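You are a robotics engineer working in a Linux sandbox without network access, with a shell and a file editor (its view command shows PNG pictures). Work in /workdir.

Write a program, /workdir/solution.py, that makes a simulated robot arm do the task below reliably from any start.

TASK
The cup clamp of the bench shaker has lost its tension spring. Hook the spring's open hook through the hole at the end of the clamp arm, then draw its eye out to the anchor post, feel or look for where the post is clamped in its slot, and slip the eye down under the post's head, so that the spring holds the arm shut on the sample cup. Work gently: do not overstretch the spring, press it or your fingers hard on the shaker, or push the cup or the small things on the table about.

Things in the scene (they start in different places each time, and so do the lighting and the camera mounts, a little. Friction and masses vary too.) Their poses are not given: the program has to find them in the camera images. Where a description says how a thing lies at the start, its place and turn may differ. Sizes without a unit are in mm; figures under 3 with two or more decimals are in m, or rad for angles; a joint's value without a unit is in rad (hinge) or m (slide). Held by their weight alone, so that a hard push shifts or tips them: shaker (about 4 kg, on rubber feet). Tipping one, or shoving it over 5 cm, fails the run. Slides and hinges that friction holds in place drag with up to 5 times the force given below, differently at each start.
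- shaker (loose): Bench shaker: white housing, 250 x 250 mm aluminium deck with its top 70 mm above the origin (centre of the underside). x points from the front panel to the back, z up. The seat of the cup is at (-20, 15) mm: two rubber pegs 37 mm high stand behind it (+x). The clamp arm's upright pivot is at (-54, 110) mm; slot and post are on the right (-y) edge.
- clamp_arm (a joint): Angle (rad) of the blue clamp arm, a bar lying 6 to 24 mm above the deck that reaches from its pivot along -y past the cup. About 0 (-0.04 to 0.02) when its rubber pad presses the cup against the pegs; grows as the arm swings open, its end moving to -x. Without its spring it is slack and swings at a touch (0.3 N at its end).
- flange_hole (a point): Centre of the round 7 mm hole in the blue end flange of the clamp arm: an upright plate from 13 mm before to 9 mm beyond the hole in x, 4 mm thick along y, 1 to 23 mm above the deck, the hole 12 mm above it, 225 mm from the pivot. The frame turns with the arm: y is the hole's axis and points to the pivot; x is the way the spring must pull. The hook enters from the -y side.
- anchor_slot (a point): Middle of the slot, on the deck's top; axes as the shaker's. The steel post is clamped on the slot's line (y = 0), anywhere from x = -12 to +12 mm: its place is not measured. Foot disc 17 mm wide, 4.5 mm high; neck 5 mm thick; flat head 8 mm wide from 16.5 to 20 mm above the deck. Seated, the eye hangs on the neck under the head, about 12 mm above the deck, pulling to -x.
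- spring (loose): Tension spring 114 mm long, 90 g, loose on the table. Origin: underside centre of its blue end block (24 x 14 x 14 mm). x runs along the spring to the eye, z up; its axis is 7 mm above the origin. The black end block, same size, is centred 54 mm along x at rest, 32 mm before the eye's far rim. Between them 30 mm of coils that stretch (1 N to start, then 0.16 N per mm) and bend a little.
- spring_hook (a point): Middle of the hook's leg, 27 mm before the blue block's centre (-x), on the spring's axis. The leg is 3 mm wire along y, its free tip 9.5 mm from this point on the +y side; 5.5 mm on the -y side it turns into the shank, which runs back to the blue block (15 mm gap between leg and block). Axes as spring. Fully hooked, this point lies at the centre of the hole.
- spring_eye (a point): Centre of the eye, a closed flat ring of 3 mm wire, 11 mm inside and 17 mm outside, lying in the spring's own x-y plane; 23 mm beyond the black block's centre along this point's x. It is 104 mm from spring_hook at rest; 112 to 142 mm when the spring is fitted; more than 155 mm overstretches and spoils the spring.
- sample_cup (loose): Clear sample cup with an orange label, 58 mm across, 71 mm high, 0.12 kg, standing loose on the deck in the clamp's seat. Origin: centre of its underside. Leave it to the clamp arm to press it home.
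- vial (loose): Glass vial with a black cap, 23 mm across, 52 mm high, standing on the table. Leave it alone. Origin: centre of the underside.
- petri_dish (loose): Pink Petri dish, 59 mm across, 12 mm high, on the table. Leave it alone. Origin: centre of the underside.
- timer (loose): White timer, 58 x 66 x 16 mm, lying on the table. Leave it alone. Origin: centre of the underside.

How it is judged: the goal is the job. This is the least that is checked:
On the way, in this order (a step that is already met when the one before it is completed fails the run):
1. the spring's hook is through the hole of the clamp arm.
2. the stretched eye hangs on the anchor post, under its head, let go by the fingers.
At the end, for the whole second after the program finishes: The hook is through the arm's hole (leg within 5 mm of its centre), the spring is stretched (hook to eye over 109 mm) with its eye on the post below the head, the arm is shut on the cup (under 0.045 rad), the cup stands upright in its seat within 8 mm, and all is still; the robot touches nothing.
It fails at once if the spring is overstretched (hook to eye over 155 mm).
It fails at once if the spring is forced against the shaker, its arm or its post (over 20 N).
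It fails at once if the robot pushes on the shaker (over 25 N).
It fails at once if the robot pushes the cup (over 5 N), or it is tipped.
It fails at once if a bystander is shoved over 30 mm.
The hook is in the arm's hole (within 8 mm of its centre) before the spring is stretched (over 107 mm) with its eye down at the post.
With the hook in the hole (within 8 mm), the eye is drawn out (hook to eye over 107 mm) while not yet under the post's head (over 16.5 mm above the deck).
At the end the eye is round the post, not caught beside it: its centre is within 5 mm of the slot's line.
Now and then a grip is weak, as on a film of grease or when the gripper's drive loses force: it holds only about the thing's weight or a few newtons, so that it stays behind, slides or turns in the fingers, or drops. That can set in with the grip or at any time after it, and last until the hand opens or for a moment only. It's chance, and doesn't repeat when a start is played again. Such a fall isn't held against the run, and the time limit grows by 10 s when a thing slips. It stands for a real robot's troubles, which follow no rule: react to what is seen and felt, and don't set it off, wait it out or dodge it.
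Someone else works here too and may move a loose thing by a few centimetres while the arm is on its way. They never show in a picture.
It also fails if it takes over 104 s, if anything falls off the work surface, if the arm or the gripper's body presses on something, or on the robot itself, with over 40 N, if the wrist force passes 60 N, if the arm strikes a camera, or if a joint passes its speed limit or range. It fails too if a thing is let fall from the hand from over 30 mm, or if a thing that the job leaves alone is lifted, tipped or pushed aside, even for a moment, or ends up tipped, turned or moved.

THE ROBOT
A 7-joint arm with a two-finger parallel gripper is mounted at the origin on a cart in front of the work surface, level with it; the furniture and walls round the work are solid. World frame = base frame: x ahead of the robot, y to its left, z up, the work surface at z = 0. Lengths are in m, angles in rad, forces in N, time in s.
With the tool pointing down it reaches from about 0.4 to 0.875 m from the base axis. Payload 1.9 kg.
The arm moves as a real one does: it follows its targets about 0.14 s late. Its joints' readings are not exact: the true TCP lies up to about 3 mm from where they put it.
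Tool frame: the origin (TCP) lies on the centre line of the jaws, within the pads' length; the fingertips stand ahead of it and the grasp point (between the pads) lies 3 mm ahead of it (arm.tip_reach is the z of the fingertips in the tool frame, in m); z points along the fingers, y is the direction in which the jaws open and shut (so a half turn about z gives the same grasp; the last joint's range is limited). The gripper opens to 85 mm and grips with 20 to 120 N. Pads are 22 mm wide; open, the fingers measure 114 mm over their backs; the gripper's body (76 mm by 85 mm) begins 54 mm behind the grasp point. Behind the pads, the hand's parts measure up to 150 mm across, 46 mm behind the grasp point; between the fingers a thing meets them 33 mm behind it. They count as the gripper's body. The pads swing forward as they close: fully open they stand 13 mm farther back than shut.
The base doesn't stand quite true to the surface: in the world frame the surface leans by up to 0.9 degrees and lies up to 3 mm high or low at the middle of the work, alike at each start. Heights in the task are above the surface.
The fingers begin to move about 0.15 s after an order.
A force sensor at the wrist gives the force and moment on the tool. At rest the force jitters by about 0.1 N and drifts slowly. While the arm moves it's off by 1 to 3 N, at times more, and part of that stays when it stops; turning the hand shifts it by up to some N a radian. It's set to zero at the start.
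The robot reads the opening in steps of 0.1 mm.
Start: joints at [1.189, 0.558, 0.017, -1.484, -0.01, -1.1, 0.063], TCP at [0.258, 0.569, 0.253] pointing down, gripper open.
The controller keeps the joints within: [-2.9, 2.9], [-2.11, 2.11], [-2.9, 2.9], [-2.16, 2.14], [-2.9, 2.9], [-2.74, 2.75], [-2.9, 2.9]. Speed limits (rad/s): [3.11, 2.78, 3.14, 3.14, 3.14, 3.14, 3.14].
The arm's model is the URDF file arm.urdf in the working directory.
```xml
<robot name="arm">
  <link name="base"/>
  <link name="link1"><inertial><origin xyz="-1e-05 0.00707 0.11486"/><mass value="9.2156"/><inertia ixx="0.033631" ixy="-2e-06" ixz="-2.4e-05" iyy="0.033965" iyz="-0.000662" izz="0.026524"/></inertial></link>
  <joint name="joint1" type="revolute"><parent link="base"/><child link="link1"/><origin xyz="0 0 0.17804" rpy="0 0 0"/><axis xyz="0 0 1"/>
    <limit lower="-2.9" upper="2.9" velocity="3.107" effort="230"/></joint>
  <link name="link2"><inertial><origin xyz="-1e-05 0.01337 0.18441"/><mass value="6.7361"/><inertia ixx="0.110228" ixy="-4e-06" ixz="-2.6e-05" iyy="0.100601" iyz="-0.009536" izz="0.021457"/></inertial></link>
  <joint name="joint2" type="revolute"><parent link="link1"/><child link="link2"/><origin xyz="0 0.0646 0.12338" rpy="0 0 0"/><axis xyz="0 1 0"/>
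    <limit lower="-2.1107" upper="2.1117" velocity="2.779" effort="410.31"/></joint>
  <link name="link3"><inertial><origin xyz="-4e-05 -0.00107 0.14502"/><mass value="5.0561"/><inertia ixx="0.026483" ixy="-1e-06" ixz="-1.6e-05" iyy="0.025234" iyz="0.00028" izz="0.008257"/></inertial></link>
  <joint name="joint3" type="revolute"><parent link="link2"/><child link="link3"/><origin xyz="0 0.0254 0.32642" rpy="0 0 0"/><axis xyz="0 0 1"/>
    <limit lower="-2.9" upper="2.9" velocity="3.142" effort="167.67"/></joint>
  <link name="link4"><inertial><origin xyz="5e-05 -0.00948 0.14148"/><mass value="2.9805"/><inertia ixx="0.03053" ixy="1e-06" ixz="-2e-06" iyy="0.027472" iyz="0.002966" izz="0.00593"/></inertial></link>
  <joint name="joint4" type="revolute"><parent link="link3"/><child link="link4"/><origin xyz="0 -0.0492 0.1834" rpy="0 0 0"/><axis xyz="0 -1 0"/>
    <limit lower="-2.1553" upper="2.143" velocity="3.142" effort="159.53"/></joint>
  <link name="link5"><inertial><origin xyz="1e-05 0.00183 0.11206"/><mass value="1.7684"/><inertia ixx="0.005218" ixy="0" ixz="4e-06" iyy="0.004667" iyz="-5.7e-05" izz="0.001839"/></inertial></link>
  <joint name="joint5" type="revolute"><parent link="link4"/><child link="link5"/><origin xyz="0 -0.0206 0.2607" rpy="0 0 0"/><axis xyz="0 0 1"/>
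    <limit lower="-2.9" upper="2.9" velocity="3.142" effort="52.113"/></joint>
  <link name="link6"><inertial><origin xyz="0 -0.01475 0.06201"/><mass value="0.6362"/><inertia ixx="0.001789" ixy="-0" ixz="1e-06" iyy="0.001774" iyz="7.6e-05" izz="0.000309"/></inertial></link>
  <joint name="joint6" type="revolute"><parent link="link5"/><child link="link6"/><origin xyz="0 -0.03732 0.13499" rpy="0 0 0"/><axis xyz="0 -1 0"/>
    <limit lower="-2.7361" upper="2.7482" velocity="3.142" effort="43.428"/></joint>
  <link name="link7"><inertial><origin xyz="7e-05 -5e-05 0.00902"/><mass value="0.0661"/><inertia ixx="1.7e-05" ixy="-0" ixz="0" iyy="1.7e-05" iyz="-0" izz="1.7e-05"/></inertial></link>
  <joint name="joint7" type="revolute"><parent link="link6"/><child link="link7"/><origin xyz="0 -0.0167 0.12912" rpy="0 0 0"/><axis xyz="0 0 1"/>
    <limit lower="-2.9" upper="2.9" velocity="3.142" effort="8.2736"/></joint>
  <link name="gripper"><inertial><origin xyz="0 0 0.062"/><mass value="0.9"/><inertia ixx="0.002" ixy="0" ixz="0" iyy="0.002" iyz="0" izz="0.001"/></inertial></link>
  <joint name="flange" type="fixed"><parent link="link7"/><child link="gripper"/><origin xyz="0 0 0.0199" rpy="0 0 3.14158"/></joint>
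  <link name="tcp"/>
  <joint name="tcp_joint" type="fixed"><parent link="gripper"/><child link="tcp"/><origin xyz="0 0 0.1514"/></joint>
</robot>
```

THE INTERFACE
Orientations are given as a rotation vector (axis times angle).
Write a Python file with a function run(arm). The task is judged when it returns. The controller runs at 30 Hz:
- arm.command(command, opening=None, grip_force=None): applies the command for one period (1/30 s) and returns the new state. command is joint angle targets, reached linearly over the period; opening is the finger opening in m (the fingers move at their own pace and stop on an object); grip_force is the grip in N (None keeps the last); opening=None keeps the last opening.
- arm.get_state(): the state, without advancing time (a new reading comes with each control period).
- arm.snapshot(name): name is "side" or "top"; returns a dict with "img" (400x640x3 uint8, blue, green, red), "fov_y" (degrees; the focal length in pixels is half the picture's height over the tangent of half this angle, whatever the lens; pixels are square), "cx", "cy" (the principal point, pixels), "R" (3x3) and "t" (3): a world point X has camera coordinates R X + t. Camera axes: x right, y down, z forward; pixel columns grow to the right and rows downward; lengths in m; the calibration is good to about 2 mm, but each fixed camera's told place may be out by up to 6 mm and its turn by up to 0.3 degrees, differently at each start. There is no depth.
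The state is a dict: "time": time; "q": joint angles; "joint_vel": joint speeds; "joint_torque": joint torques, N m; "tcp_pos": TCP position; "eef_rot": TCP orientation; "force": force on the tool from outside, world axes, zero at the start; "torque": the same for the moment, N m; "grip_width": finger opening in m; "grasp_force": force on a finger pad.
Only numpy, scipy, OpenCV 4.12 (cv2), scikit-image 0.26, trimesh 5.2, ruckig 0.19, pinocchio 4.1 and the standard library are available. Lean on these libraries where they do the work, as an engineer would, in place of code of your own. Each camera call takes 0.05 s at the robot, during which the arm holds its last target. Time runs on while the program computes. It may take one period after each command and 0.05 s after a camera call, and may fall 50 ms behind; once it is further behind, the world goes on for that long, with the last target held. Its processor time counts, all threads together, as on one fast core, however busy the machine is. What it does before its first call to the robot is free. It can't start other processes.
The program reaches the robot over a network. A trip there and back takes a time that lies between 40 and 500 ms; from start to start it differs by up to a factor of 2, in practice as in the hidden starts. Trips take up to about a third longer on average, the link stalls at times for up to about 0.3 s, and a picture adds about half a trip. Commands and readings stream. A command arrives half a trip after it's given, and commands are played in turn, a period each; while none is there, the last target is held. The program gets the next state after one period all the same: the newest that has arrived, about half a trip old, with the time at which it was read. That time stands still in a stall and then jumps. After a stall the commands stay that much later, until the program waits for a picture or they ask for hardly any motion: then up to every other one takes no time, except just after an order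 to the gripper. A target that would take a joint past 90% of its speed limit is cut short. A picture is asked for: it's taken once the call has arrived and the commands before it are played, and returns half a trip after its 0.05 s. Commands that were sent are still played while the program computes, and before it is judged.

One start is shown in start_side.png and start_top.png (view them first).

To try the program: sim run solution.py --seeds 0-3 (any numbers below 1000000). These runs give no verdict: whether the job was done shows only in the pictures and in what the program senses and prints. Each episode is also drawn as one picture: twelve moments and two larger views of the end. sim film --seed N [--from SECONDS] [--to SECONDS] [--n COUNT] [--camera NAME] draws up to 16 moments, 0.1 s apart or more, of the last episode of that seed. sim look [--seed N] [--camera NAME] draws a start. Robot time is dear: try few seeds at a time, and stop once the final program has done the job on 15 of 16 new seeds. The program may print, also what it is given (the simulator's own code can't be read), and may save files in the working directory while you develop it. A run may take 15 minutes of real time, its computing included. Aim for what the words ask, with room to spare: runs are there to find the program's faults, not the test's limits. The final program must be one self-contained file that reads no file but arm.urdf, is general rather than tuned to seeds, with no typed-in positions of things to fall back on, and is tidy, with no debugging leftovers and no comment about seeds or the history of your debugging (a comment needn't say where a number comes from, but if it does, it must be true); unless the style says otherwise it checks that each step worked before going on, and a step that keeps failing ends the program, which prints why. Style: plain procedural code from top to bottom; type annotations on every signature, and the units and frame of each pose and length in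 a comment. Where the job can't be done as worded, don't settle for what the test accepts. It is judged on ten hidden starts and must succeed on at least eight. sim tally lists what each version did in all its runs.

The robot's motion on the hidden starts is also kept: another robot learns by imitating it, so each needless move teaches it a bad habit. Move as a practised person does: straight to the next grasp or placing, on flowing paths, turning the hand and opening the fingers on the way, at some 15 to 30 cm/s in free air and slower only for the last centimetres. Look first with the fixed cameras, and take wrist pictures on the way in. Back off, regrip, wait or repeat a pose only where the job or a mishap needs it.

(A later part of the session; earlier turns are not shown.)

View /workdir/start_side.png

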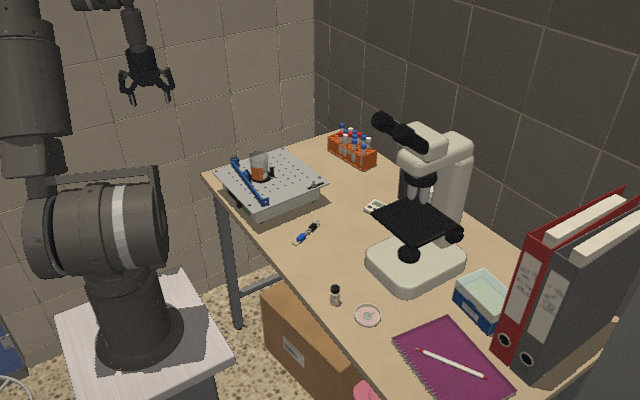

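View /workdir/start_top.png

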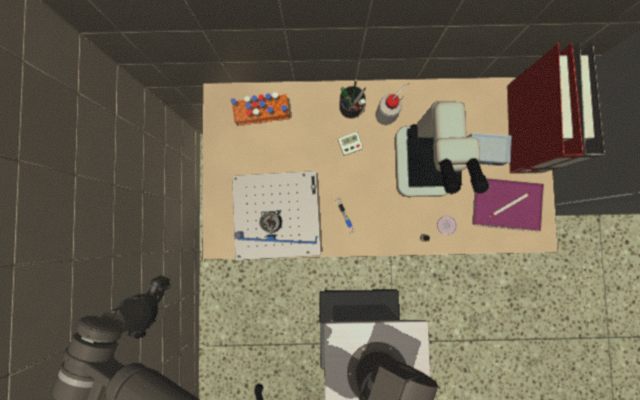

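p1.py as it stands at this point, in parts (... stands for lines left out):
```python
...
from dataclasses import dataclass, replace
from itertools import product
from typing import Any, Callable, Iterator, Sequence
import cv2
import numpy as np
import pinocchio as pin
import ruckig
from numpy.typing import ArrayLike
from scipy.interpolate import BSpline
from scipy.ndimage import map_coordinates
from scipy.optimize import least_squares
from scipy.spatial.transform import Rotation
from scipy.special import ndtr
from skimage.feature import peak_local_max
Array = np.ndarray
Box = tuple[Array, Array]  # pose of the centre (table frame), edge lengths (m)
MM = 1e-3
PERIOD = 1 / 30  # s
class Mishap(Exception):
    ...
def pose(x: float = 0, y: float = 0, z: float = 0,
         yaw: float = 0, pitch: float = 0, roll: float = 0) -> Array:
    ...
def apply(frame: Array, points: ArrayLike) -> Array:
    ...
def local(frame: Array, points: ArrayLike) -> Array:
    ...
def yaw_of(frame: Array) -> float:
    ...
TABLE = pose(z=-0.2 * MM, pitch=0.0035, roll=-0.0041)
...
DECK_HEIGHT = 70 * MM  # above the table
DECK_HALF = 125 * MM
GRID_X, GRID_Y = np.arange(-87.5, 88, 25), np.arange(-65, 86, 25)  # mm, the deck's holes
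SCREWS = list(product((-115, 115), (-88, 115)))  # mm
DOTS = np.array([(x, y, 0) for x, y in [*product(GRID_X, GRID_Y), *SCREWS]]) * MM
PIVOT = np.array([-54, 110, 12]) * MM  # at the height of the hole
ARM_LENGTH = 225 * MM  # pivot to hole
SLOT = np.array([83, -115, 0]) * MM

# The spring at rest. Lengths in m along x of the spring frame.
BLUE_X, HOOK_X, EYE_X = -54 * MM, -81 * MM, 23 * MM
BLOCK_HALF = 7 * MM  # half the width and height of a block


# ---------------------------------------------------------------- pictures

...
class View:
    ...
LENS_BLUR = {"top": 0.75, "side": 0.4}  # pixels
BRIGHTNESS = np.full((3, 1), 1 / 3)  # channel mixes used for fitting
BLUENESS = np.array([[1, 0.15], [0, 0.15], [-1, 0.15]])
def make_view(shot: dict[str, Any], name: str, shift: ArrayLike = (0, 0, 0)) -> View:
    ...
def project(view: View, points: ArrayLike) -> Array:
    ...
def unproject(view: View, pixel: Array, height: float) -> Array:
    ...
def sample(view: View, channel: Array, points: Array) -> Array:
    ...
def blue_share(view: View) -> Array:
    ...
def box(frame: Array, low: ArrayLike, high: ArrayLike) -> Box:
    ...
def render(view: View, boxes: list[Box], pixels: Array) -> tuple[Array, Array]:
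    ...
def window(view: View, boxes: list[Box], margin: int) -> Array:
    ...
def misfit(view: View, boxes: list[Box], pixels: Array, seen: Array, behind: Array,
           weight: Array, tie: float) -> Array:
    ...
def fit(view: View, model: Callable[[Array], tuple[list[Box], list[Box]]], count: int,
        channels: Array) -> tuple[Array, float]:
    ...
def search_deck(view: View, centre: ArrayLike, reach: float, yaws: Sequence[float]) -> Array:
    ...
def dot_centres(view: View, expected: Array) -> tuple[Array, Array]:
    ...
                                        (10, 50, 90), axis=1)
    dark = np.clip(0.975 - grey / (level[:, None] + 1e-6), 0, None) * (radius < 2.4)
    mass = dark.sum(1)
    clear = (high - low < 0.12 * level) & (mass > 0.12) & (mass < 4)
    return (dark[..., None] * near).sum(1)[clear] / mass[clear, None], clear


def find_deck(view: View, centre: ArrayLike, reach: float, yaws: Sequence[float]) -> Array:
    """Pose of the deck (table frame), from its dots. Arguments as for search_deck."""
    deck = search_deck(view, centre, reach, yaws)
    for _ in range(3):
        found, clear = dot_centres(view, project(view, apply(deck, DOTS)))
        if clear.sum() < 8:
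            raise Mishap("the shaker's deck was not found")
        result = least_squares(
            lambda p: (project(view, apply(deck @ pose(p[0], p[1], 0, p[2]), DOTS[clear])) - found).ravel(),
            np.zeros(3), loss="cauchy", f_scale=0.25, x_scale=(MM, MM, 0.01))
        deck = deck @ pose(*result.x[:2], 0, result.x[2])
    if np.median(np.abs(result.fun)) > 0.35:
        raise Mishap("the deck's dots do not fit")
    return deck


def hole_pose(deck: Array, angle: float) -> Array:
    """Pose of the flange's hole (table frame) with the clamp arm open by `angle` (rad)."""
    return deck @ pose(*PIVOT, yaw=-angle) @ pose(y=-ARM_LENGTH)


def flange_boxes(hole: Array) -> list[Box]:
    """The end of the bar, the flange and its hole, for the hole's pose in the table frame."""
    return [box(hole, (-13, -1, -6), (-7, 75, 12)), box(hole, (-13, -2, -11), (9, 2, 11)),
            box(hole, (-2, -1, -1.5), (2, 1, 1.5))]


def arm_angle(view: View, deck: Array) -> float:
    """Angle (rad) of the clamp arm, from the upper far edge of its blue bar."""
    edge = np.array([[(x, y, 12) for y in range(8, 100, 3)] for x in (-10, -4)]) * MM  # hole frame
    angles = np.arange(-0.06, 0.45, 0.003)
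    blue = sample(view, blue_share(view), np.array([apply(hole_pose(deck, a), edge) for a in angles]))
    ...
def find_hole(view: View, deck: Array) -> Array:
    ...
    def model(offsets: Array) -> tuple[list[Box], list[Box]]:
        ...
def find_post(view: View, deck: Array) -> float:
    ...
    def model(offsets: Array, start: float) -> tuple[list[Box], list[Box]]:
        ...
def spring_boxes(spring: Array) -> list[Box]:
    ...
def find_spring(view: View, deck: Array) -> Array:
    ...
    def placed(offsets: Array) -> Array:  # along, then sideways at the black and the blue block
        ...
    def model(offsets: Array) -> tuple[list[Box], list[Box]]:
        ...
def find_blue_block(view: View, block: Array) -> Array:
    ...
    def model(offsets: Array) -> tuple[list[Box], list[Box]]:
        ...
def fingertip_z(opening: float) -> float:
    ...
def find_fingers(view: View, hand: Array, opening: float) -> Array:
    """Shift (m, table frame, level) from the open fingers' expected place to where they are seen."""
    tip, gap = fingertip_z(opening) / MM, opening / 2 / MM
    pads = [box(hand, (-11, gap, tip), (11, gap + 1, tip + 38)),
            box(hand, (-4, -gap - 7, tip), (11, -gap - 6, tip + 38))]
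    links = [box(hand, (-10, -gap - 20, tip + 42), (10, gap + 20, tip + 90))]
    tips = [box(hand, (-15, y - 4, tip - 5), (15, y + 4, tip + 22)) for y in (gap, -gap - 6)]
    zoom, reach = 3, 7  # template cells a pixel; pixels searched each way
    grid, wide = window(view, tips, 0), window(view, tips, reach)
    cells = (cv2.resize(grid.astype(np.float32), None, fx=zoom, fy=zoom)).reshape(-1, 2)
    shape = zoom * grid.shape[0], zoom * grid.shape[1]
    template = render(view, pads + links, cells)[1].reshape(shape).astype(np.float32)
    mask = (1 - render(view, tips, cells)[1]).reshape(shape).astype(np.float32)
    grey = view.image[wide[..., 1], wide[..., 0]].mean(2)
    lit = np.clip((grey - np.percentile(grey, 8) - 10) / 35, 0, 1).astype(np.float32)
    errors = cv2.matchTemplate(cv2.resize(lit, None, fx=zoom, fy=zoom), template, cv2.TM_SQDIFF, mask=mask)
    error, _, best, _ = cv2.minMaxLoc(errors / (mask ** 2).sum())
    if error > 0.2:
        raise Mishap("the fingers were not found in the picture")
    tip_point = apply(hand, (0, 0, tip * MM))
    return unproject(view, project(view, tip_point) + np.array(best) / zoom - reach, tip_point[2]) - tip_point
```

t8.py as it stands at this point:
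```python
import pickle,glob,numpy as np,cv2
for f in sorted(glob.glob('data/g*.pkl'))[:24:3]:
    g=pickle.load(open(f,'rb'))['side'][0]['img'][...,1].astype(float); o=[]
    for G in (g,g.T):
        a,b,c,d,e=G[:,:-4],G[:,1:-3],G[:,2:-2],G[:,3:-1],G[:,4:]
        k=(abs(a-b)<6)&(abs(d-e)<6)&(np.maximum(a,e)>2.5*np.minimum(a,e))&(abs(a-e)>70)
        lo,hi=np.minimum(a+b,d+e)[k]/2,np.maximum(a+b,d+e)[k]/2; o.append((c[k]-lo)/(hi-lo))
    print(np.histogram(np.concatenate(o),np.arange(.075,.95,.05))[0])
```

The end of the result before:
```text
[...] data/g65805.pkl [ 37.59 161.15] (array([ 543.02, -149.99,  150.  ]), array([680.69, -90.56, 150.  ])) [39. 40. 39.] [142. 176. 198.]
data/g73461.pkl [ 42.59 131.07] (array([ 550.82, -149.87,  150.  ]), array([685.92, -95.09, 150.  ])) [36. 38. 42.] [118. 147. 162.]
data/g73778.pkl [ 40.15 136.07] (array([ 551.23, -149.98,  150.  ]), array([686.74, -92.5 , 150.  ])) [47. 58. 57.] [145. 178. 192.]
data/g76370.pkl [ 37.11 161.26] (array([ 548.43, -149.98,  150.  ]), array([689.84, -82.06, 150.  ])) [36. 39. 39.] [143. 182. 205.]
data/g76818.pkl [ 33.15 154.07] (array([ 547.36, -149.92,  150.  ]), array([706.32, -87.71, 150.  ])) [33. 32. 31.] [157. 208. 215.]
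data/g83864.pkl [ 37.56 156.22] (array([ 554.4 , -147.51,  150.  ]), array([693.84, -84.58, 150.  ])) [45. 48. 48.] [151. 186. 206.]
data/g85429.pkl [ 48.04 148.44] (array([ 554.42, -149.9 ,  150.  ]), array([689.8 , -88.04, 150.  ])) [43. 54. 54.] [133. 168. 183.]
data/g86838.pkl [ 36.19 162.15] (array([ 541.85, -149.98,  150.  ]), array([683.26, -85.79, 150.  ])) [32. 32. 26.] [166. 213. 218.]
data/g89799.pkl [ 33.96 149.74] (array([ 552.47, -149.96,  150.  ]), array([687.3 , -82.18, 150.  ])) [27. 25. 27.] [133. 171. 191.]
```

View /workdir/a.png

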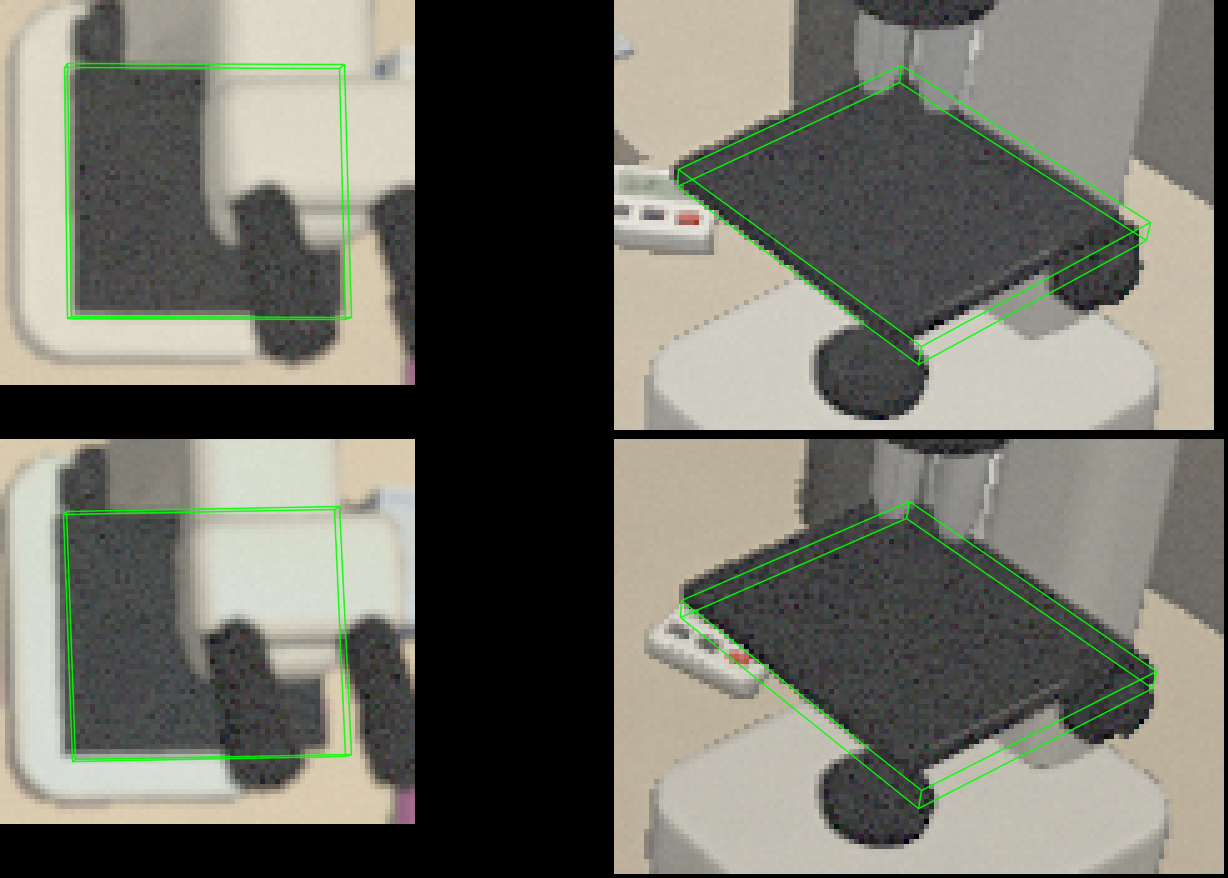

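```bash
cd /workdir; export OMP_NUM_THREADS=1 OPENBLAS_NUM_THREADS=1
python - <<'E'
s=open('p1.py').read()
a=s.index('def find_deck'); b=s.index('def hole_pose')
s=s[:a]+'''def find_deck(view: View, centre: ArrayLike, reach: float, yaws: Sequence[float]) -> Array:
    """Pose of the deck (table frame), from its dots. Arguments as for search_deck.

    The camera's errors stretch the picture a little, so the dots may stretch too, about the
    deck's right edge: the pose is truest there, where the spring goes.
    """
    edge = np.array([-30, -115, 0]) * MM  # deck frame
    rough = search_deck(view, centre, reach, yaws) @ pose(*edge)

    def dots(p: Array) -> Array:  # shift (m), turn (rad) and three strains
        strain = np.array([[p[3], p[4], 0], [p[4], p[5], 0], [0, 0, 0]])
        return project(view, apply(rough @ pose(p[0], p[1], 0, p[2]), (DOTS - edge) @ (np.eye(3) + strain)))

    best = np.zeros(6)
    for _ in range(3):
        found, clear = dot_centres(view, dots(best))
        if clear.sum() < 8:
            raise Mishap("the shaker's deck was not found")
        result = least_squares(lambda p: np.append(dots(p)[clear] - found, 25 * p[3:]), best,
                               loss="cauchy", f_scale=0.25, x_scale=(MM, MM, 0.01, 0.01, 0.01, 0.01))
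        best = result.x
    if np.median(np.abs(result.fun)) > 0.35:
        raise Mishap("the deck's dots do not fit")
    return rough @ pose(best[0], best[1], 0, best[2]) @ pose(*-edge)


'''+s[b:]
s=s.replace("box(hand, (-4, -gap - 7, tip), (11, -gap - 6, tip + 38))","box(hand, (-7, -gap - 12, tip + 2), (7, -gap - 6.5, tip + 38))")
s=s.replace("tip, gap = fingertip_z(opening) / MM, opening / 2 / MM\n    pads","tip, gap = fingertip_z(opening) / MM + 3, opening / 2 / MM  # the pads look 3 mm shorter\n    pads")
s=s.replace("(-15, y - 4, tip - 5), (15, y + 4, tip + 22)) for y in (gap, -gap - 6)","(-15, y - 4, tip - 5), (15, y + 4, tip + 22)) for y in (gap, -gap - 8)")
s+='''

def find_microscope(view: View, near: Array) -> list[Box]:
    """Boxes round the microscope's overhanging stage and its head, from the top picture.

    The stage is the broad black patch closest to the point `near` (m, table frame).
    """
    grey = cv2.blur(view.image.mean(2), (3, 3))
    black, light = np.percentile(grey, (1, 75))
    dark = (grey < black + 0.3 * (light - black)) & (cv2.blur(blue_share(view), (3, 3)) > -0.15)
    count, labels = cv2.connectedComponents(cv2.morphologyEx(np.uint8(dark), cv2.MORPH_OPEN, np.ones((13, 13))))
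    patches = [np.argwhere(labels == label)[:, ::-1] for label in range(1, count)]
    patches = [patch for patch in patches if 500 < len(patch) < 5000]
    if not patches:
        return []
    stage = min(patches, key=lambda patch: np.linalg.norm(patch - project(view, near), axis=1).min())
    corners = np.array([unproject(view, pixel, STAGE_HEIGHT) for pixel in cv2.convexHull(stage)[:, 0]]) / MM
    low, high = corners.min(0), corners.max(0)
    return [box(pose(), low - (8, 8, 15), high + (8, 8, 15)), box(pose(), low - (35, 0, -100), high + (0, -15, 280))]
'''
s=s.replace("# The spring at rest.","STAGE_HEIGHT = 150 * MM  # the microscope's stage above the table, measured in pictures\n\n# The spring at rest.")
open('p1.py','w').write(s)
E
cat > p3.py <<'E'


# ---------------------------------------------------------------- the job

FAST, BRISK, SLOW, CREEP = 0.30, 0.08, 0.025, 0.003  # m/s
HOVER = 45 * MM  # back along the fingers from the grasp
MAX_ROLL = 0.40  # rad; beyond this the upper finger misses a block on the table
BLUE_SAG, HOOK_SAG = 2.3 * MM, 4.2 * MM  # droop of the spring held by its black block
STANDOFF = 20 * MM  # from the hole to the hook's middle before it goes in


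@dataclass
class Scene:
    """What is known of the bench; poses in the table frame."""
    deck: Array
    angle: float  # of the clamp arm, rad
    post: Array  # foot of the post; m, deck frame
    microscope: list[Box]
    spring: Array  # where it last lay


def clearance(hand: Array, opening: float, obstacles: list[Box]) -> float:
    """Least gap (m) from the obstacles to the hand as it comes in along its fingers."""
    gap = opening / 2 / MM
    # Outline above the fingertips: height, half width along the jaws, half thickness (mm).
    outline = np.array([(0, gap + 7, 11), (25, gap + 14, 11), (46, gap + 32, 14), (55, gap + 35, 19),
                        (95, 68, 19), (105, 66, 38), (160, 43, 38), (270, 40, 40), (300, 55, 55), (370, 55, 55)])
    heights = np.arange(0, 370, 4.0)
    wide, thick = (np.interp(heights, outline[:, 0], outline[:, k]) for k in (1, 2))
    skin = np.vstack([np.column_stack([x * thick, y * wide, heights]) for x, y in product((-1, 0, 1), (-1, 1))])
    skin = np.vstack([skin + (0, 0, back) for back in range(0, 100, 10)]) * MM + (0, 0, fingertip_z(opening))
    points = apply(hand, skin)
    return min(np.linalg.norm((np.abs(local(frame, points)) - size / 2).clip(0), axis=1).min()
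               for frame, size in obstacles)


def rolled_height(roll: float) -> float:
    """Height (m) of a block's centre over its support when the jaws have rolled it (rad)."""
    return BLOCK_HALF * (np.cos(roll) + abs(np.sin(roll)))


def plan_grasp(scene: Scene) -> Array:
    """Pose of the hand (table frame) on the black block, leaning no more than it must."""
    obstacles = [box(scene.deck, (-125, -125, -70), (125, 125, 0)), *scene.microscope,
                 box(hole_pose(scene.deck, scene.angle), (-15, -2, -12), (11, 225, 12)),
                 box(scene.deck @ pose(*scene.post), (-6, -6, 0), (6, 6, 20))]
    on_deck = scene.spring[2, 3] > DECK_HEIGHT
    for roll in sorted(np.linspace(-MAX_ROLL, MAX_ROLL, 33), key=abs):
        # The lower finger's outer corner stays 3 mm above what the spring lies on.
        drop = (OPENING / 2 + 6.5 * MM) * abs(np.sin(roll)) + 3 * MM - rolled_height(roll)
        hand = (scene.spring @ pose(z=rolled_height(roll) - BLOCK_HALF, roll=roll)
                @ pose(z=drop / np.cos(roll) - fingertip_z(OPENING)))
        if on_deck or clearance(hand, OPENING, obstacles) > 4 * MM:
            return hand
    raise Mishap("there is no room for the hand round the spring")


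def survey(robot: Robot) -> Scene:
    """First look at the bench, with the top camera."""
    view = make_view(robot.arm.snapshot("top"), "top")
    deck = find_deck(view, (0.62, 0.15), 0.3, np.arange(-0.4, 0.41, 0.025))  # all within reach
    spring = find_spring(view, deck)
    return Scene(deck, arm_angle(view, deck), SLOT + (find_post(view, deck), 0, 0),
                 find_microscope(view, spring[:3, 3]), spring)


def align_camera(robot: Robot, scene: Scene, shift: Array) -> None:
    """Correct the side camera, which showed the hand `shift` (m, table frame) from its place."""
    robot.side_shift = robot.side_shift - shift
    scene.deck = pose(*-shift) @ scene.deck


def refresh(robot: Robot, scene: Scene, shot: dict[str, Any]) -> None:
    """Find the shaker and the loose spring again in a side snapshot."""
    view = make_view(shot, "side", robot.side_shift)
    scene.deck = find_deck(view, scene.deck[:2, 3], 0.06, yaw_of(scene.deck) + np.arange(-0.2, 0.21, 0.025))
    scene.spring = find_spring(view, scene.deck)


def pick_up(robot: Robot, scene: Scene) -> Array:
    """Grasp the black block; returns the spring's pose in the hand frame."""
    hover = plan_grasp(scene) @ pose(z=HOVER)
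    rise = robot.target[2, 3] - hover[2, 3]
    glide(robot, [hover @ pose(z=max(rise, 0)), hover], FAST, OPENING)
    settle(robot, 2 * MM)
    shot = look(robot)
    sh = find_fingers(make_view(shot, "side", robot.side_shift), hand_pose(robot.state), robot.state["grip_width"])
    align_camera(robot, scene, sh)
    refresh(robot, scene, shot)
    grasp = plan_grasp(scene)
    glide(robot, [grasp @ pose(z=0.8 * HOVER), grasp @ pose(z=0.3 * HOVER), grasp], BRISK)
    settle(robot, 1 * MM)
    for _ in range(45):
        step(robot, grasp, 0.0)
        if robot.state["grasp_force"] > 0.6 * GRIP or robot.state["grip_width"] < 8 * MM:
            break
    shot = look(robot)
    hand = hand_pose(robot.state)
    if not 12 * MM < robot.state["grip_width"] < 15 * MM:
        raise Mishap("the fingers missed the black block")
    roll = pin.rpy.matrixToRpy(hand[:3, :3])[0]
    height = scene.spring[2, 3] - BLOCK_HALF + rolled_height(roll)
    hold = pose(local(hand, scene.spring[:3, 3])[0], 0, (height - hand[2, 3]) / np.cos(roll))
    shift = find_blue_block(make_view(shot, "side", robot.side_shift), hand @ hold @ pose(BLUE_X))
    align_camera(robot, scene, shift)
    dbg('pick', robot, 'fingers', sh*1e3, 'roll %.2f yaw %.2f' % (roll, yaw_of(hand)), 'hold', hold[:3,3]*1e3, 'blue', shift*1e3, robot.state['grip_width'])
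    return hold


def hook_in(robot: Robot, scene: Scene, hold: Array) -> None:
    """Carry the spring to the clamp arm and pass its hook through the hole."""
    def hand_for(hole: Array, depth: float, droop: float) -> Array:
        return hole @ pose(-HOOK_X, depth, HOOK_SAG + droop) @ np.linalg.inv(hold)

    def blue_shift(view: View, droop: float) -> Array:
        block = pose(BLUE_X, 0, -BLUE_SAG - droop * BLUE_SAG / HOOK_SAG, pitch=(HOOK_SAG - BLUE_SAG) / (HOOK_X - BLUE_X))
        return find_blue_block(view, hand_pose(robot.state) @ hold @ block)

    hole = hole_pose(scene.deck, scene.angle)
    outside = hand_for(hole, -STANDOFF - 25 * MM, 2 * MM)
    lifted = robot.target @ pose(z=max(outside[2, 3] - robot.target[2, 3] + 10 * MM, 35 * MM))
    glide(robot, [lifted, outside, hand_for(hole, -STANDOFF, 0)], 0.2)
    for droop in np.array([0, 2, -2]) * MM:
        settle(robot, 0.7 * MM)
        view = make_view(look(robot), "side", robot.side_shift)
        shift = blue_shift(view, droop)
        scene.deck = find_deck(view, scene.deck[:2, 3], 0.01, [yaw_of(scene.deck)])
        hole = pose(*-shift) @ find_hole(view, scene.deck)
        align_camera(robot, scene, shift)
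        dbg('hover', robot, 'blue', shift*1e3, 'hole r', np.linalg.norm(local(scene.deck, hole[:3,3])-PIVOT)*1e3, 'angle', np.array([scene.angle, yaw_of(scene.deck)-yaw_of(hole)]))
        reached = feel_along(robot, [hand_for(hole, -15 * MM, droop), hand_for(hole, -12 * MM, droop),
                                     hand_for(hole, 0.5 * MM, droop)], SLOW * 0.6, 4.0)
        settle(robot, 1 * MM)
        bend = blue_shift(make_view(look(robot), "side", robot.side_shift), droop) @ hole[:3, :3]
        dbg('in', robot, reached, 'bend', bend*1e3, robot.state['force'])
        if reached and bend[1] > -3.5 * MM:
            return
        glide(robot, [hand_for(hole, -STANDOFF, droop)], BRISK)
    raise Mishap("the hook would not go into the hole")


def hang_eye(robot: Robot, scene: Scene, hold: Array) -> None:
    """Draw the eye out over the post, lower it round the neck and let go."""
    def hand_for(eye: Array, height: float) -> Array:
        return scene.deck @ pose(eye[0] - EYE_X, eye[1], height) @ np.linalg.inv(hold)

    slack = robot.state["force"]
    eye = scene.post + OFFSET
    taut = PIVOT + (EYE_X - HOOK_X + 5 * MM, -ARM_LENGTH, 0)
    glide(robot, [hand_for(taut, 27 * MM), hand_for(eye, 29 * MM), hand_for(eye, 24 * MM)], 0.05)
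    for _ in range(6):
        settle(robot, 0.5 * MM)
        before = mean_wrench(robot, 4)
        dbg('drawn', robot, 'post', scene.post*1e3, 'pull', (before[:3] - slack) @ scene.deck[:3, :3])
        if DEV: look(robot)
        if feel_along(robot, [hand_for(eye, 18 * MM)], CREEP, 2.5) and feel_along(robot, [hand_for(eye, 11.5 * MM)], SLOW * 0.6, 4.0):
            break
        touch = []
        for hand in path([robot.target, hand_for(eye, 24.5 * MM)], SLOW):
            touch.append(np.append(robot.state["force"], robot.state["torque"]) - before)
            step(robot, hand)
        touch = np.array(touch)
        touch = touch[touch[:, 2] > 0.5 * touch[:, 2].max()].mean(0)
        force, moment = touch[:3] @ scene.deck[:3, :3], touch[3:] @ scene.deck[:3, :3]
        lever = hold[:3, 3] + (EYE_X, 0, -0.1514)
        moment = moment - np.cross(lever, force)
        contact = np.array([-moment[1], moment[0], 0]) / force[2]
        dbg('touch', robot, force, 'contact', contact*1e3)
        eye = eye + 1.8 * MM * contact / np.linalg.norm(contact)
        glide(robot, [hand_for(eye, 26 * MM), hand_for(eye, 23.5 * MM)], SLOW)
    else:
        raise Mishap("the eye would not go over the post")
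    dbg('down', robot, robot.state['force'] - before[:3])
    if DEV:
        for d in ((0,1,0),(0,-1,0),(-1,0,0)):
            settle(robot, .5*MM); f0=mean_wrench(robot, 6); ok=feel_along(robot, [hand_for(eye+np.array(d)*7*MM, 11.5*MM)], .0015, 1.8)
            dbg('probe', robot, d, ok, (local(scene.deck, apply(hand_pose(robot.state)@hold,(EYE_X,0,0)))-scene.post)*1e3)
            glide(robot,[hand_for(eye,11.5*MM)],.02)
    glide(robot, [hand_for(eye - (2 * MM, 0, 0), 11.5 * MM)], SLOW)
    for _ in range(45):
        step(robot, robot.target, OPENING)
        if robot.state["grip_width"] > OPENING - 6 * MM:
            break
    glide(robot, [robot.target @ pose(z=0.09)], 0.2)


def dbg(tag, robot, *a): print('%5.1f' % robot.state['time'], tag, *a)
DEV=False; OFFSET=np.zeros(3)

def run(arm: Any) -> None:
    state = arm.get_state()
    robot = Robot(arm, state, state["q"].copy(), hand_pose(state), np.zeros(3))
    scene = survey(robot)
    hold = pick_up(robot, scene)
    hook_in(robot, scene, hold)
    hang_eye(robot, scene, hold)
    settle(robot, 5*MM); look(robot)
E
cat > t9.py <<'E'
import pickle,glob,sys,time
exec(open('p1.py').read()+open('p2.py').read()+open('p3.py').read())
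np.set_printoptions(precision=2,suppress=True,linewidth=200)
R=[]
for f in sorted(glob.glob('data/g*.pkl')):
    d=pickle.load(open(f,'rb'))
    class A: snapshot=lambda n:d[n][0]
    t0=time.process_time(); sc=survey(Robot(A,None,None,None,None)); t1=time.process_time()
    try: g=plan_grasp(sc); r='%.2f'%pin.rpy.matrixToRpy(g[:3,:3])[0]
    except Mishap as e: r='none'
    t2=time.process_time()
    s=make_view(d['side'][0],'side'); k=find_deck(s,sc.deck[:2,3],.03,[yaw_of(sc.deck)]); h=find_hole(s,k); R.append([np.linalg.norm(local(k,h[:3,3])-PIVOT)*1e3,(yaw_of(k)-yaw_of(sc.deck))*1e3])
    print(f,sc.spring[:2,3]*1e3,'D %.0f'%(-local(sc.deck,sc.spring[:3,3])[1]*1e3-125),r,sc.microscope[0][0][:2,3]*1e3,sc.microscope[0][1][:2]*1e3,'%.2f %.2f'%(t1-t0,t2-t1),np.array(R[-1]))
print(np.mean(R,0),np.std(R,0))
E
python t9.py
```

```text
data/g0.pkl [492.92   4.45] D 117 0.00 [ 609.91 -161.43] [172.97 160.86] 0.27 0.00 [225.48   1.  ]
data/g02200.pkl [514.17  54.1 ] D 163 0.00 [ 614.61 -152.01] [167.1  159.19] 0.26 0.00 [225.83   4.34]
data/g1.pkl [579.97  26.54] D 151 0.00 [ 614.29 -159.06] [168.86 159.13] 0.27 0.00 [225.59   3.81]
data/g10082.pkl [610.    19.29] D 197 0.00 [ 609.87 -157.08] [172.59 158.56] 0.26 0.00 [226.    9.8]
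data/g10963.pkl [520.66  36.2 ] D 147 0.00 [ 618.56 -159.57] [167.   159.52] 0.26 0.00 [225.79   4.26]
data/g13938.pkl [504.18 116.7 ] D 22 none [ 612.04 -157.91] [164.81 158.64] 0.26 0.05 [225.2  -2.4]
data/g2.pkl [616.26 -17.95] D 133 -0.23 [ 602.41 -151.98] [174.52 158.46] 0.27 0.03 [225.37  -1.7 ]
data/g21132.pkl [594.55  86.81] D 44 0.18 [ 608.06 -165.22] [168.31 160.63] 0.26 0.02 [225.52   3.35]
data/g3.pkl [558.33 -37.83] D 289 -0.25 [ 608.64 -165.03] [173.77 159.12] 0.26 0.03 [225.85   1.94]
data/g35939.pkl [503.08 -28.03] D 198 -0.20 [ 609.32 -159.02] [177.12 157.97] 0.26 0.02 [225.69  -3.7 ]
data/g37122.pkl [564.49  37.18] D 135 0.00 [ 608.52 -163.11] [167.38 158.85] 0.26 0.00 [225.22   6.61]
data/g43839.pkl [547.38  64.84] D 93 0.00 [ 612.02 -163.36] [165.6 161.5] 0.25 0.00 [225.83   3.57]
data/g46396.pkl [580.14  94.66] D 40 0.28 [ 609.57 -157.42] [171.85 158.98] 0.27 0.03 [225.8    1.33]
data/g47034.pkl [497.98   8.19] D 117 0.00 [ 605.66 -159.69] [173.18 149.36] 0.18 0.00 [225.92   1.81]
data/g48364.pkl [501.   13.8] D 233 0.00 [ 602.38 -157.49] [171.51 159.75] 0.18 0.00 [225.7    4.61]
data/g65805.pkl [589.48 -18.54] D 115 -0.15 [ 601.41 -162.48] [169.62 160.13] 0.18 0.01 [225.45   2.7 ]
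data/g73461.pkl [521.64   8.33] D 76 0.00 [ 618.16 -134.33] [151.5   94.85] 0.18 0.00 [225.46   5.49]
data/g73778.pkl [512.42 -23.29] D 277 -0.08 [ 611.6  -157.84] [166.7  146.78] 0.26 0.01 [226.31  -1.35]
data/g76370.pkl [586.75  91.83] D 161 0.00 [ 611.31 -153.4 ] [167.64 158.91] 0.28 0.00 [225.93   2.74]
data/g76818.pkl [537.9    5.07] D 145 0.00 [ 611.65 -158.78] [170.59 158.42] 0.24 0.00 [225.48   5.71]
data/g83864.pkl [574.15  78.13] D 33 none [ 613.86 -155.82] [176.22 158.55] 0.24 0.05 [224.85  -0.15]
data/g85429.pkl [538.79  29.18] D 67 0.00 [ 610.39 -158.39] [175.07 158.07] 0.27 0.00 [225.45  -3.24]
data/g86838.pkl [603.55  34.84] D 67 0.00 [ 600.42 -157.57] [176.39 160.02] 0.21 0.00 [225.56   6.54]
data/g89799.pkl [529.49  49.64] D 231 0.00 [ 613.94 -153.92] [162.78 159.77] 0.18 0.00 [226.38   0.55]
[225.65   2.4 ] [0.34 3.31]
```

```bash
cd /workdir; export OMP_NUM_THREADS=1 OPENBLAS_NUM_THREADS=1
sed -i 's/low - (35, 0, -100), high + (0, -15, 280)/low + (0, 0, 100), high + (0, -20, 280)/' p1.py; sed -i 's/(300, 55, 55), (370, 55, 55)/(300, 45, 45), (370, 45, 45)/' p3.py; python t9.py | awk '{print $1,$5,$6,$7,$8}' | grep -v ' 0.00'
mk(){ (cat p1.py p2.py p3.py; echo "$1"; cat rec.py) > dev.py; }; mk "TAG='r1';DEV=True"; sim run dev.py --seeds 0-3
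```

```text
data/g13938.pkl D 22 none [
data/g2.pkl 133 -0.23 [ 602.41
data/g21132.pkl 44 0.18 [ 608.06
data/g3.pkl 289 -0.25 [ 608.64
data/g35939.pkl 198 -0.20 [ 609.32
data/g46396.pkl 40 0.28 [ 609.57
data/g65805.pkl 115 -0.15 [ 601.41
data/g73778.pkl 277 -0.08 [ 611.6
data/g83864.pkl 33 none [ 613.86
[225.65 3.31]   
seed 0: ran (40.47 s, 0.6 s of it while the program computed)
  peaks (forces smoothed over 0.04 s; joint_speed as a share of its limit): {'wrist_N': 10.25, 'joint_speed': 0.26}
  printed:
      7.0 pick fingers [-0.67  0.49  0.  ] roll -0.00 yaw 0.04 hold [ -0.05   0.   -17.79] blue [ 0.51 -0.24 -0.  ] 0.013176
      9.8 hover blue [ 0.14 -0.2  -0.  ] hole r 225.34361414014765 angle [0.16 0.16]
     12.1 in True bend [-0.56 -1.24 -0.  ] [ 1.64 -1.82 -1.16]
     16.1 drawn post [  92.79 -115.      0.  ] pull [-6.83  2.07 -0.65]
     19.4 down [-0.54 -0.67  0.43]
     26.1 probe (0, 1, 0) True [ 0.07  0.53 10.99]
     30.7 probe (0, -1, 0) False [ 0.93 -1.18 10.86]
     35.8 probe (-1, 0, 0) False [ 0.48 -1.74  9.68]
    log 11795
seed 1: stopped at 39.42 s: the program stopped with an error, or used up its computing time (39.42 s, 0.47 s of it while the program computed)
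  peaks (forces smoothed over 0.04 s; joint_speed as a share of its limit): {'wrist_N': 14.69, 'joint_speed': 0.31}
  printed:
    Traceback (most recent call last):
      File "/workdir/dev.py", line 777, in run
        try: _run(a)
             ~~~~^^^
      File "/workdir/dev.py", line 761, in run
        hang_eye(robot, scene, hold)
        ~~~~~~~~^^^^^^^^^^^^^^^^^^^^
      File "/workdir/dev.py", line 737, in hang_eye
        raise Mishap("the eye would not go over the post")
    program.Mishap: the eye would not go over the post
      7.1 pick fingers [ 5.67 -3.97  0.  ] roll -0.33 yaw -0.42 hold [ -0.33   0.   -22.21] blue [-1.08 -2.83 -0.  ] 0.0135
     10.0 hover blue [-1.21  2.29 -0.  ] hole r 225.1426267951816 angle [0.11 0.12]
     12.2 in True bend [-0.29 -2.57  0.  ] [-1.81 -1.38 -1.28]
     15.6 drawn post [  81.1 -115.     0. ] pull [-5.85 -0.36  3.68]
     17.3 touch [1.23 0.94 3.82] contact [ 2.47 10.59  0.  ]
     19.5 drawn post [  81.1 -115.     0. ] pull [-3.76 -2.62 -1.58]
     21.4 touch [0.06 1.04 2.96] contact [-10.24  29.61   0.  ]
     23.6 drawn post [  81.1 -115.     0. ] pull [-4.99 -2.7  -1.06]
     26.1 touch [-2.24 -0.35  3.6 ] contact [-35.32 -15.41   0.  ]
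     28.2 drawn post [  81.1 -115.     0. ] pull [-5.29 -4.26 -1.54]
     30.6 touch [-4.61 -0.48  0.47] contact [-173.33  -51.15    0.  ]
     32.8 drawn post [  81.1 -115.     0. ] pull [-8.6  -6.11 -2.54]
     34.1 touch [2.71 1.34 1.91] contact [ 7.49 30.58  0.  ]
     36.3 drawn post [  81.1 -115.     0. ] pull [-6.96 -5.46 -2.76]
     38.8 touch [-3.82 -0.56  0.57] contact [-243.29   -9.14    0.  ]
    EXC Traceback (most recent call last):
      File "/workdir/dev.py", line 777, in run
        try: _run(a)
             ~~~~^^^
      File "/workdir/dev.py", line 761, in run
        hang_eye(robot, scene, hold)
        ~~~~~~~~^^^^^^^^^^^^^^^^^^^^
      File "/workdir/dev.py", line 737, in hang_eye
        raise Mishap("the eye would not go over the post")
    program.Mishap: the eye would not go over the post
    
    log 50297
seed 2: ran (50.22 s, 0.37 s of it while the program computed)
  peaks (forces smoothed over 0.04 s; joint_speed as a share of its limit): {'wrist_N': 18.7, 'joint_speed': 0.18}; upsets: ['spring was moved 19 mm at 2.9 s']
  printed:
      6.6 pick fingers [10.15 11.81  0.  ] roll -0.00 yaw -0.08 hold [ -0.35   0.   -17.8 ] blue [ 0.01 -3.14  0.  ] 0.013068
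      9.2 hover blue [-1.09  0.7   0.  ] hole r 225.77085486064382 angle [0.14 0.14]
     11.2 in True bend [0.26 0.13 0.  ] [-0.46 -1.44 -0.96]
     15.0 drawn post [  88.04 -115.      0.  ] pull [-6.48  0.85 -0.6 ]
     17.3 touch [-0.67 -1.15  4.75] contact [-13.82  -4.54   0.  ]
     19.5 drawn post [  88.04 -115.      0.  ] pull [-6.52  0.17  2.27]
     21.8 touch [-2.2  -1.62  1.07] contact [ -33.65 -107.52    0.  ]
     23.9 drawn post [  88.04 -115.      0.  ] pull [-6.51  1.1  -0.47]
     27.7 touch [-2.53 -3.39 15.92] contact [ -7.01 -13.75   0.  ]
     29.8 drawn post [  88.04 -115.      0.  ] pull [-6.5   2.56 -0.27]
     33.0 down [-1.12 -2.05  1.98]
     36.6 probe (0, 1, 0) False [ 0.44 -1.52 13.98]
     40.3 probe (0, -1, 0) False [ 0.76 -2.98 13.39]
     45.9 probe (-1, 0, 0) False [-2.76 -5.06 10.42]
    log 64438
seed 3: ran (47.68 s, 0.61 s of it while the program computed)
  peaks (forces smoothed over 0.04 s; joint_speed as a share of its limit): {'wrist_N': 19.13, 'joint_speed': 0.21}; upsets: ['spring was moved 25 mm at 2.6 s']
  printed:
      7.2 pick fingers [ 5.97 -0.53 -0.  ] roll -0.03 yaw -0.14 hold [ -0.13   0.   -18.13] blue [-0.68 -4.01  0.  ] 0.013068
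     10.0 hover blue [-0.25 -0.06 -0.  ] hole r 225.70317257853154 angle [0.1  0.11]
     12.2 in True bend [-0.99 -0.31  0.  ] [-0.05 -0.59 -1.39]
     15.6 drawn post [  80.63 -115.      0.  ] pull [-4.66  1.6  -0.59]
     19.4 touch [-4.25 -5.88  4.46] contact [-31.54 -44.38   0.  ]
     21.6 drawn post [  80.63 -115.      0.  ] pull [-5.18  2.36 -0.33]
     25.4 touch [-4.57 -4.48 15.9 ] contact [-13.16  -8.71   0.  ]
     27.6 drawn post [  80.63 -115.      0.  ] pull [-5.02  2.22 -0.85]
     30.7 down [-0.39 -0.87  3.87]
     34.0 probe (0, 1, 0) False [ 2.41 -0.09 15.79]
     37.1 probe (0, -1, 0) False [ 2.78 -0.49 15.59]
     43.2 probe (-1, 0, 0) False [-1.77 -3.09 11.48]
    log 63934
seed 0 drawn, picture: /workdir/pics/film_35_0.png
seed 1 drawn, picture: /workdir/pics/film_35_1.png
seed 2 drawn, picture: /workdir/pics/film_35_2.png
seed 3 drawn, picture: /workdir/pics/film_35_3.png
4 run
```

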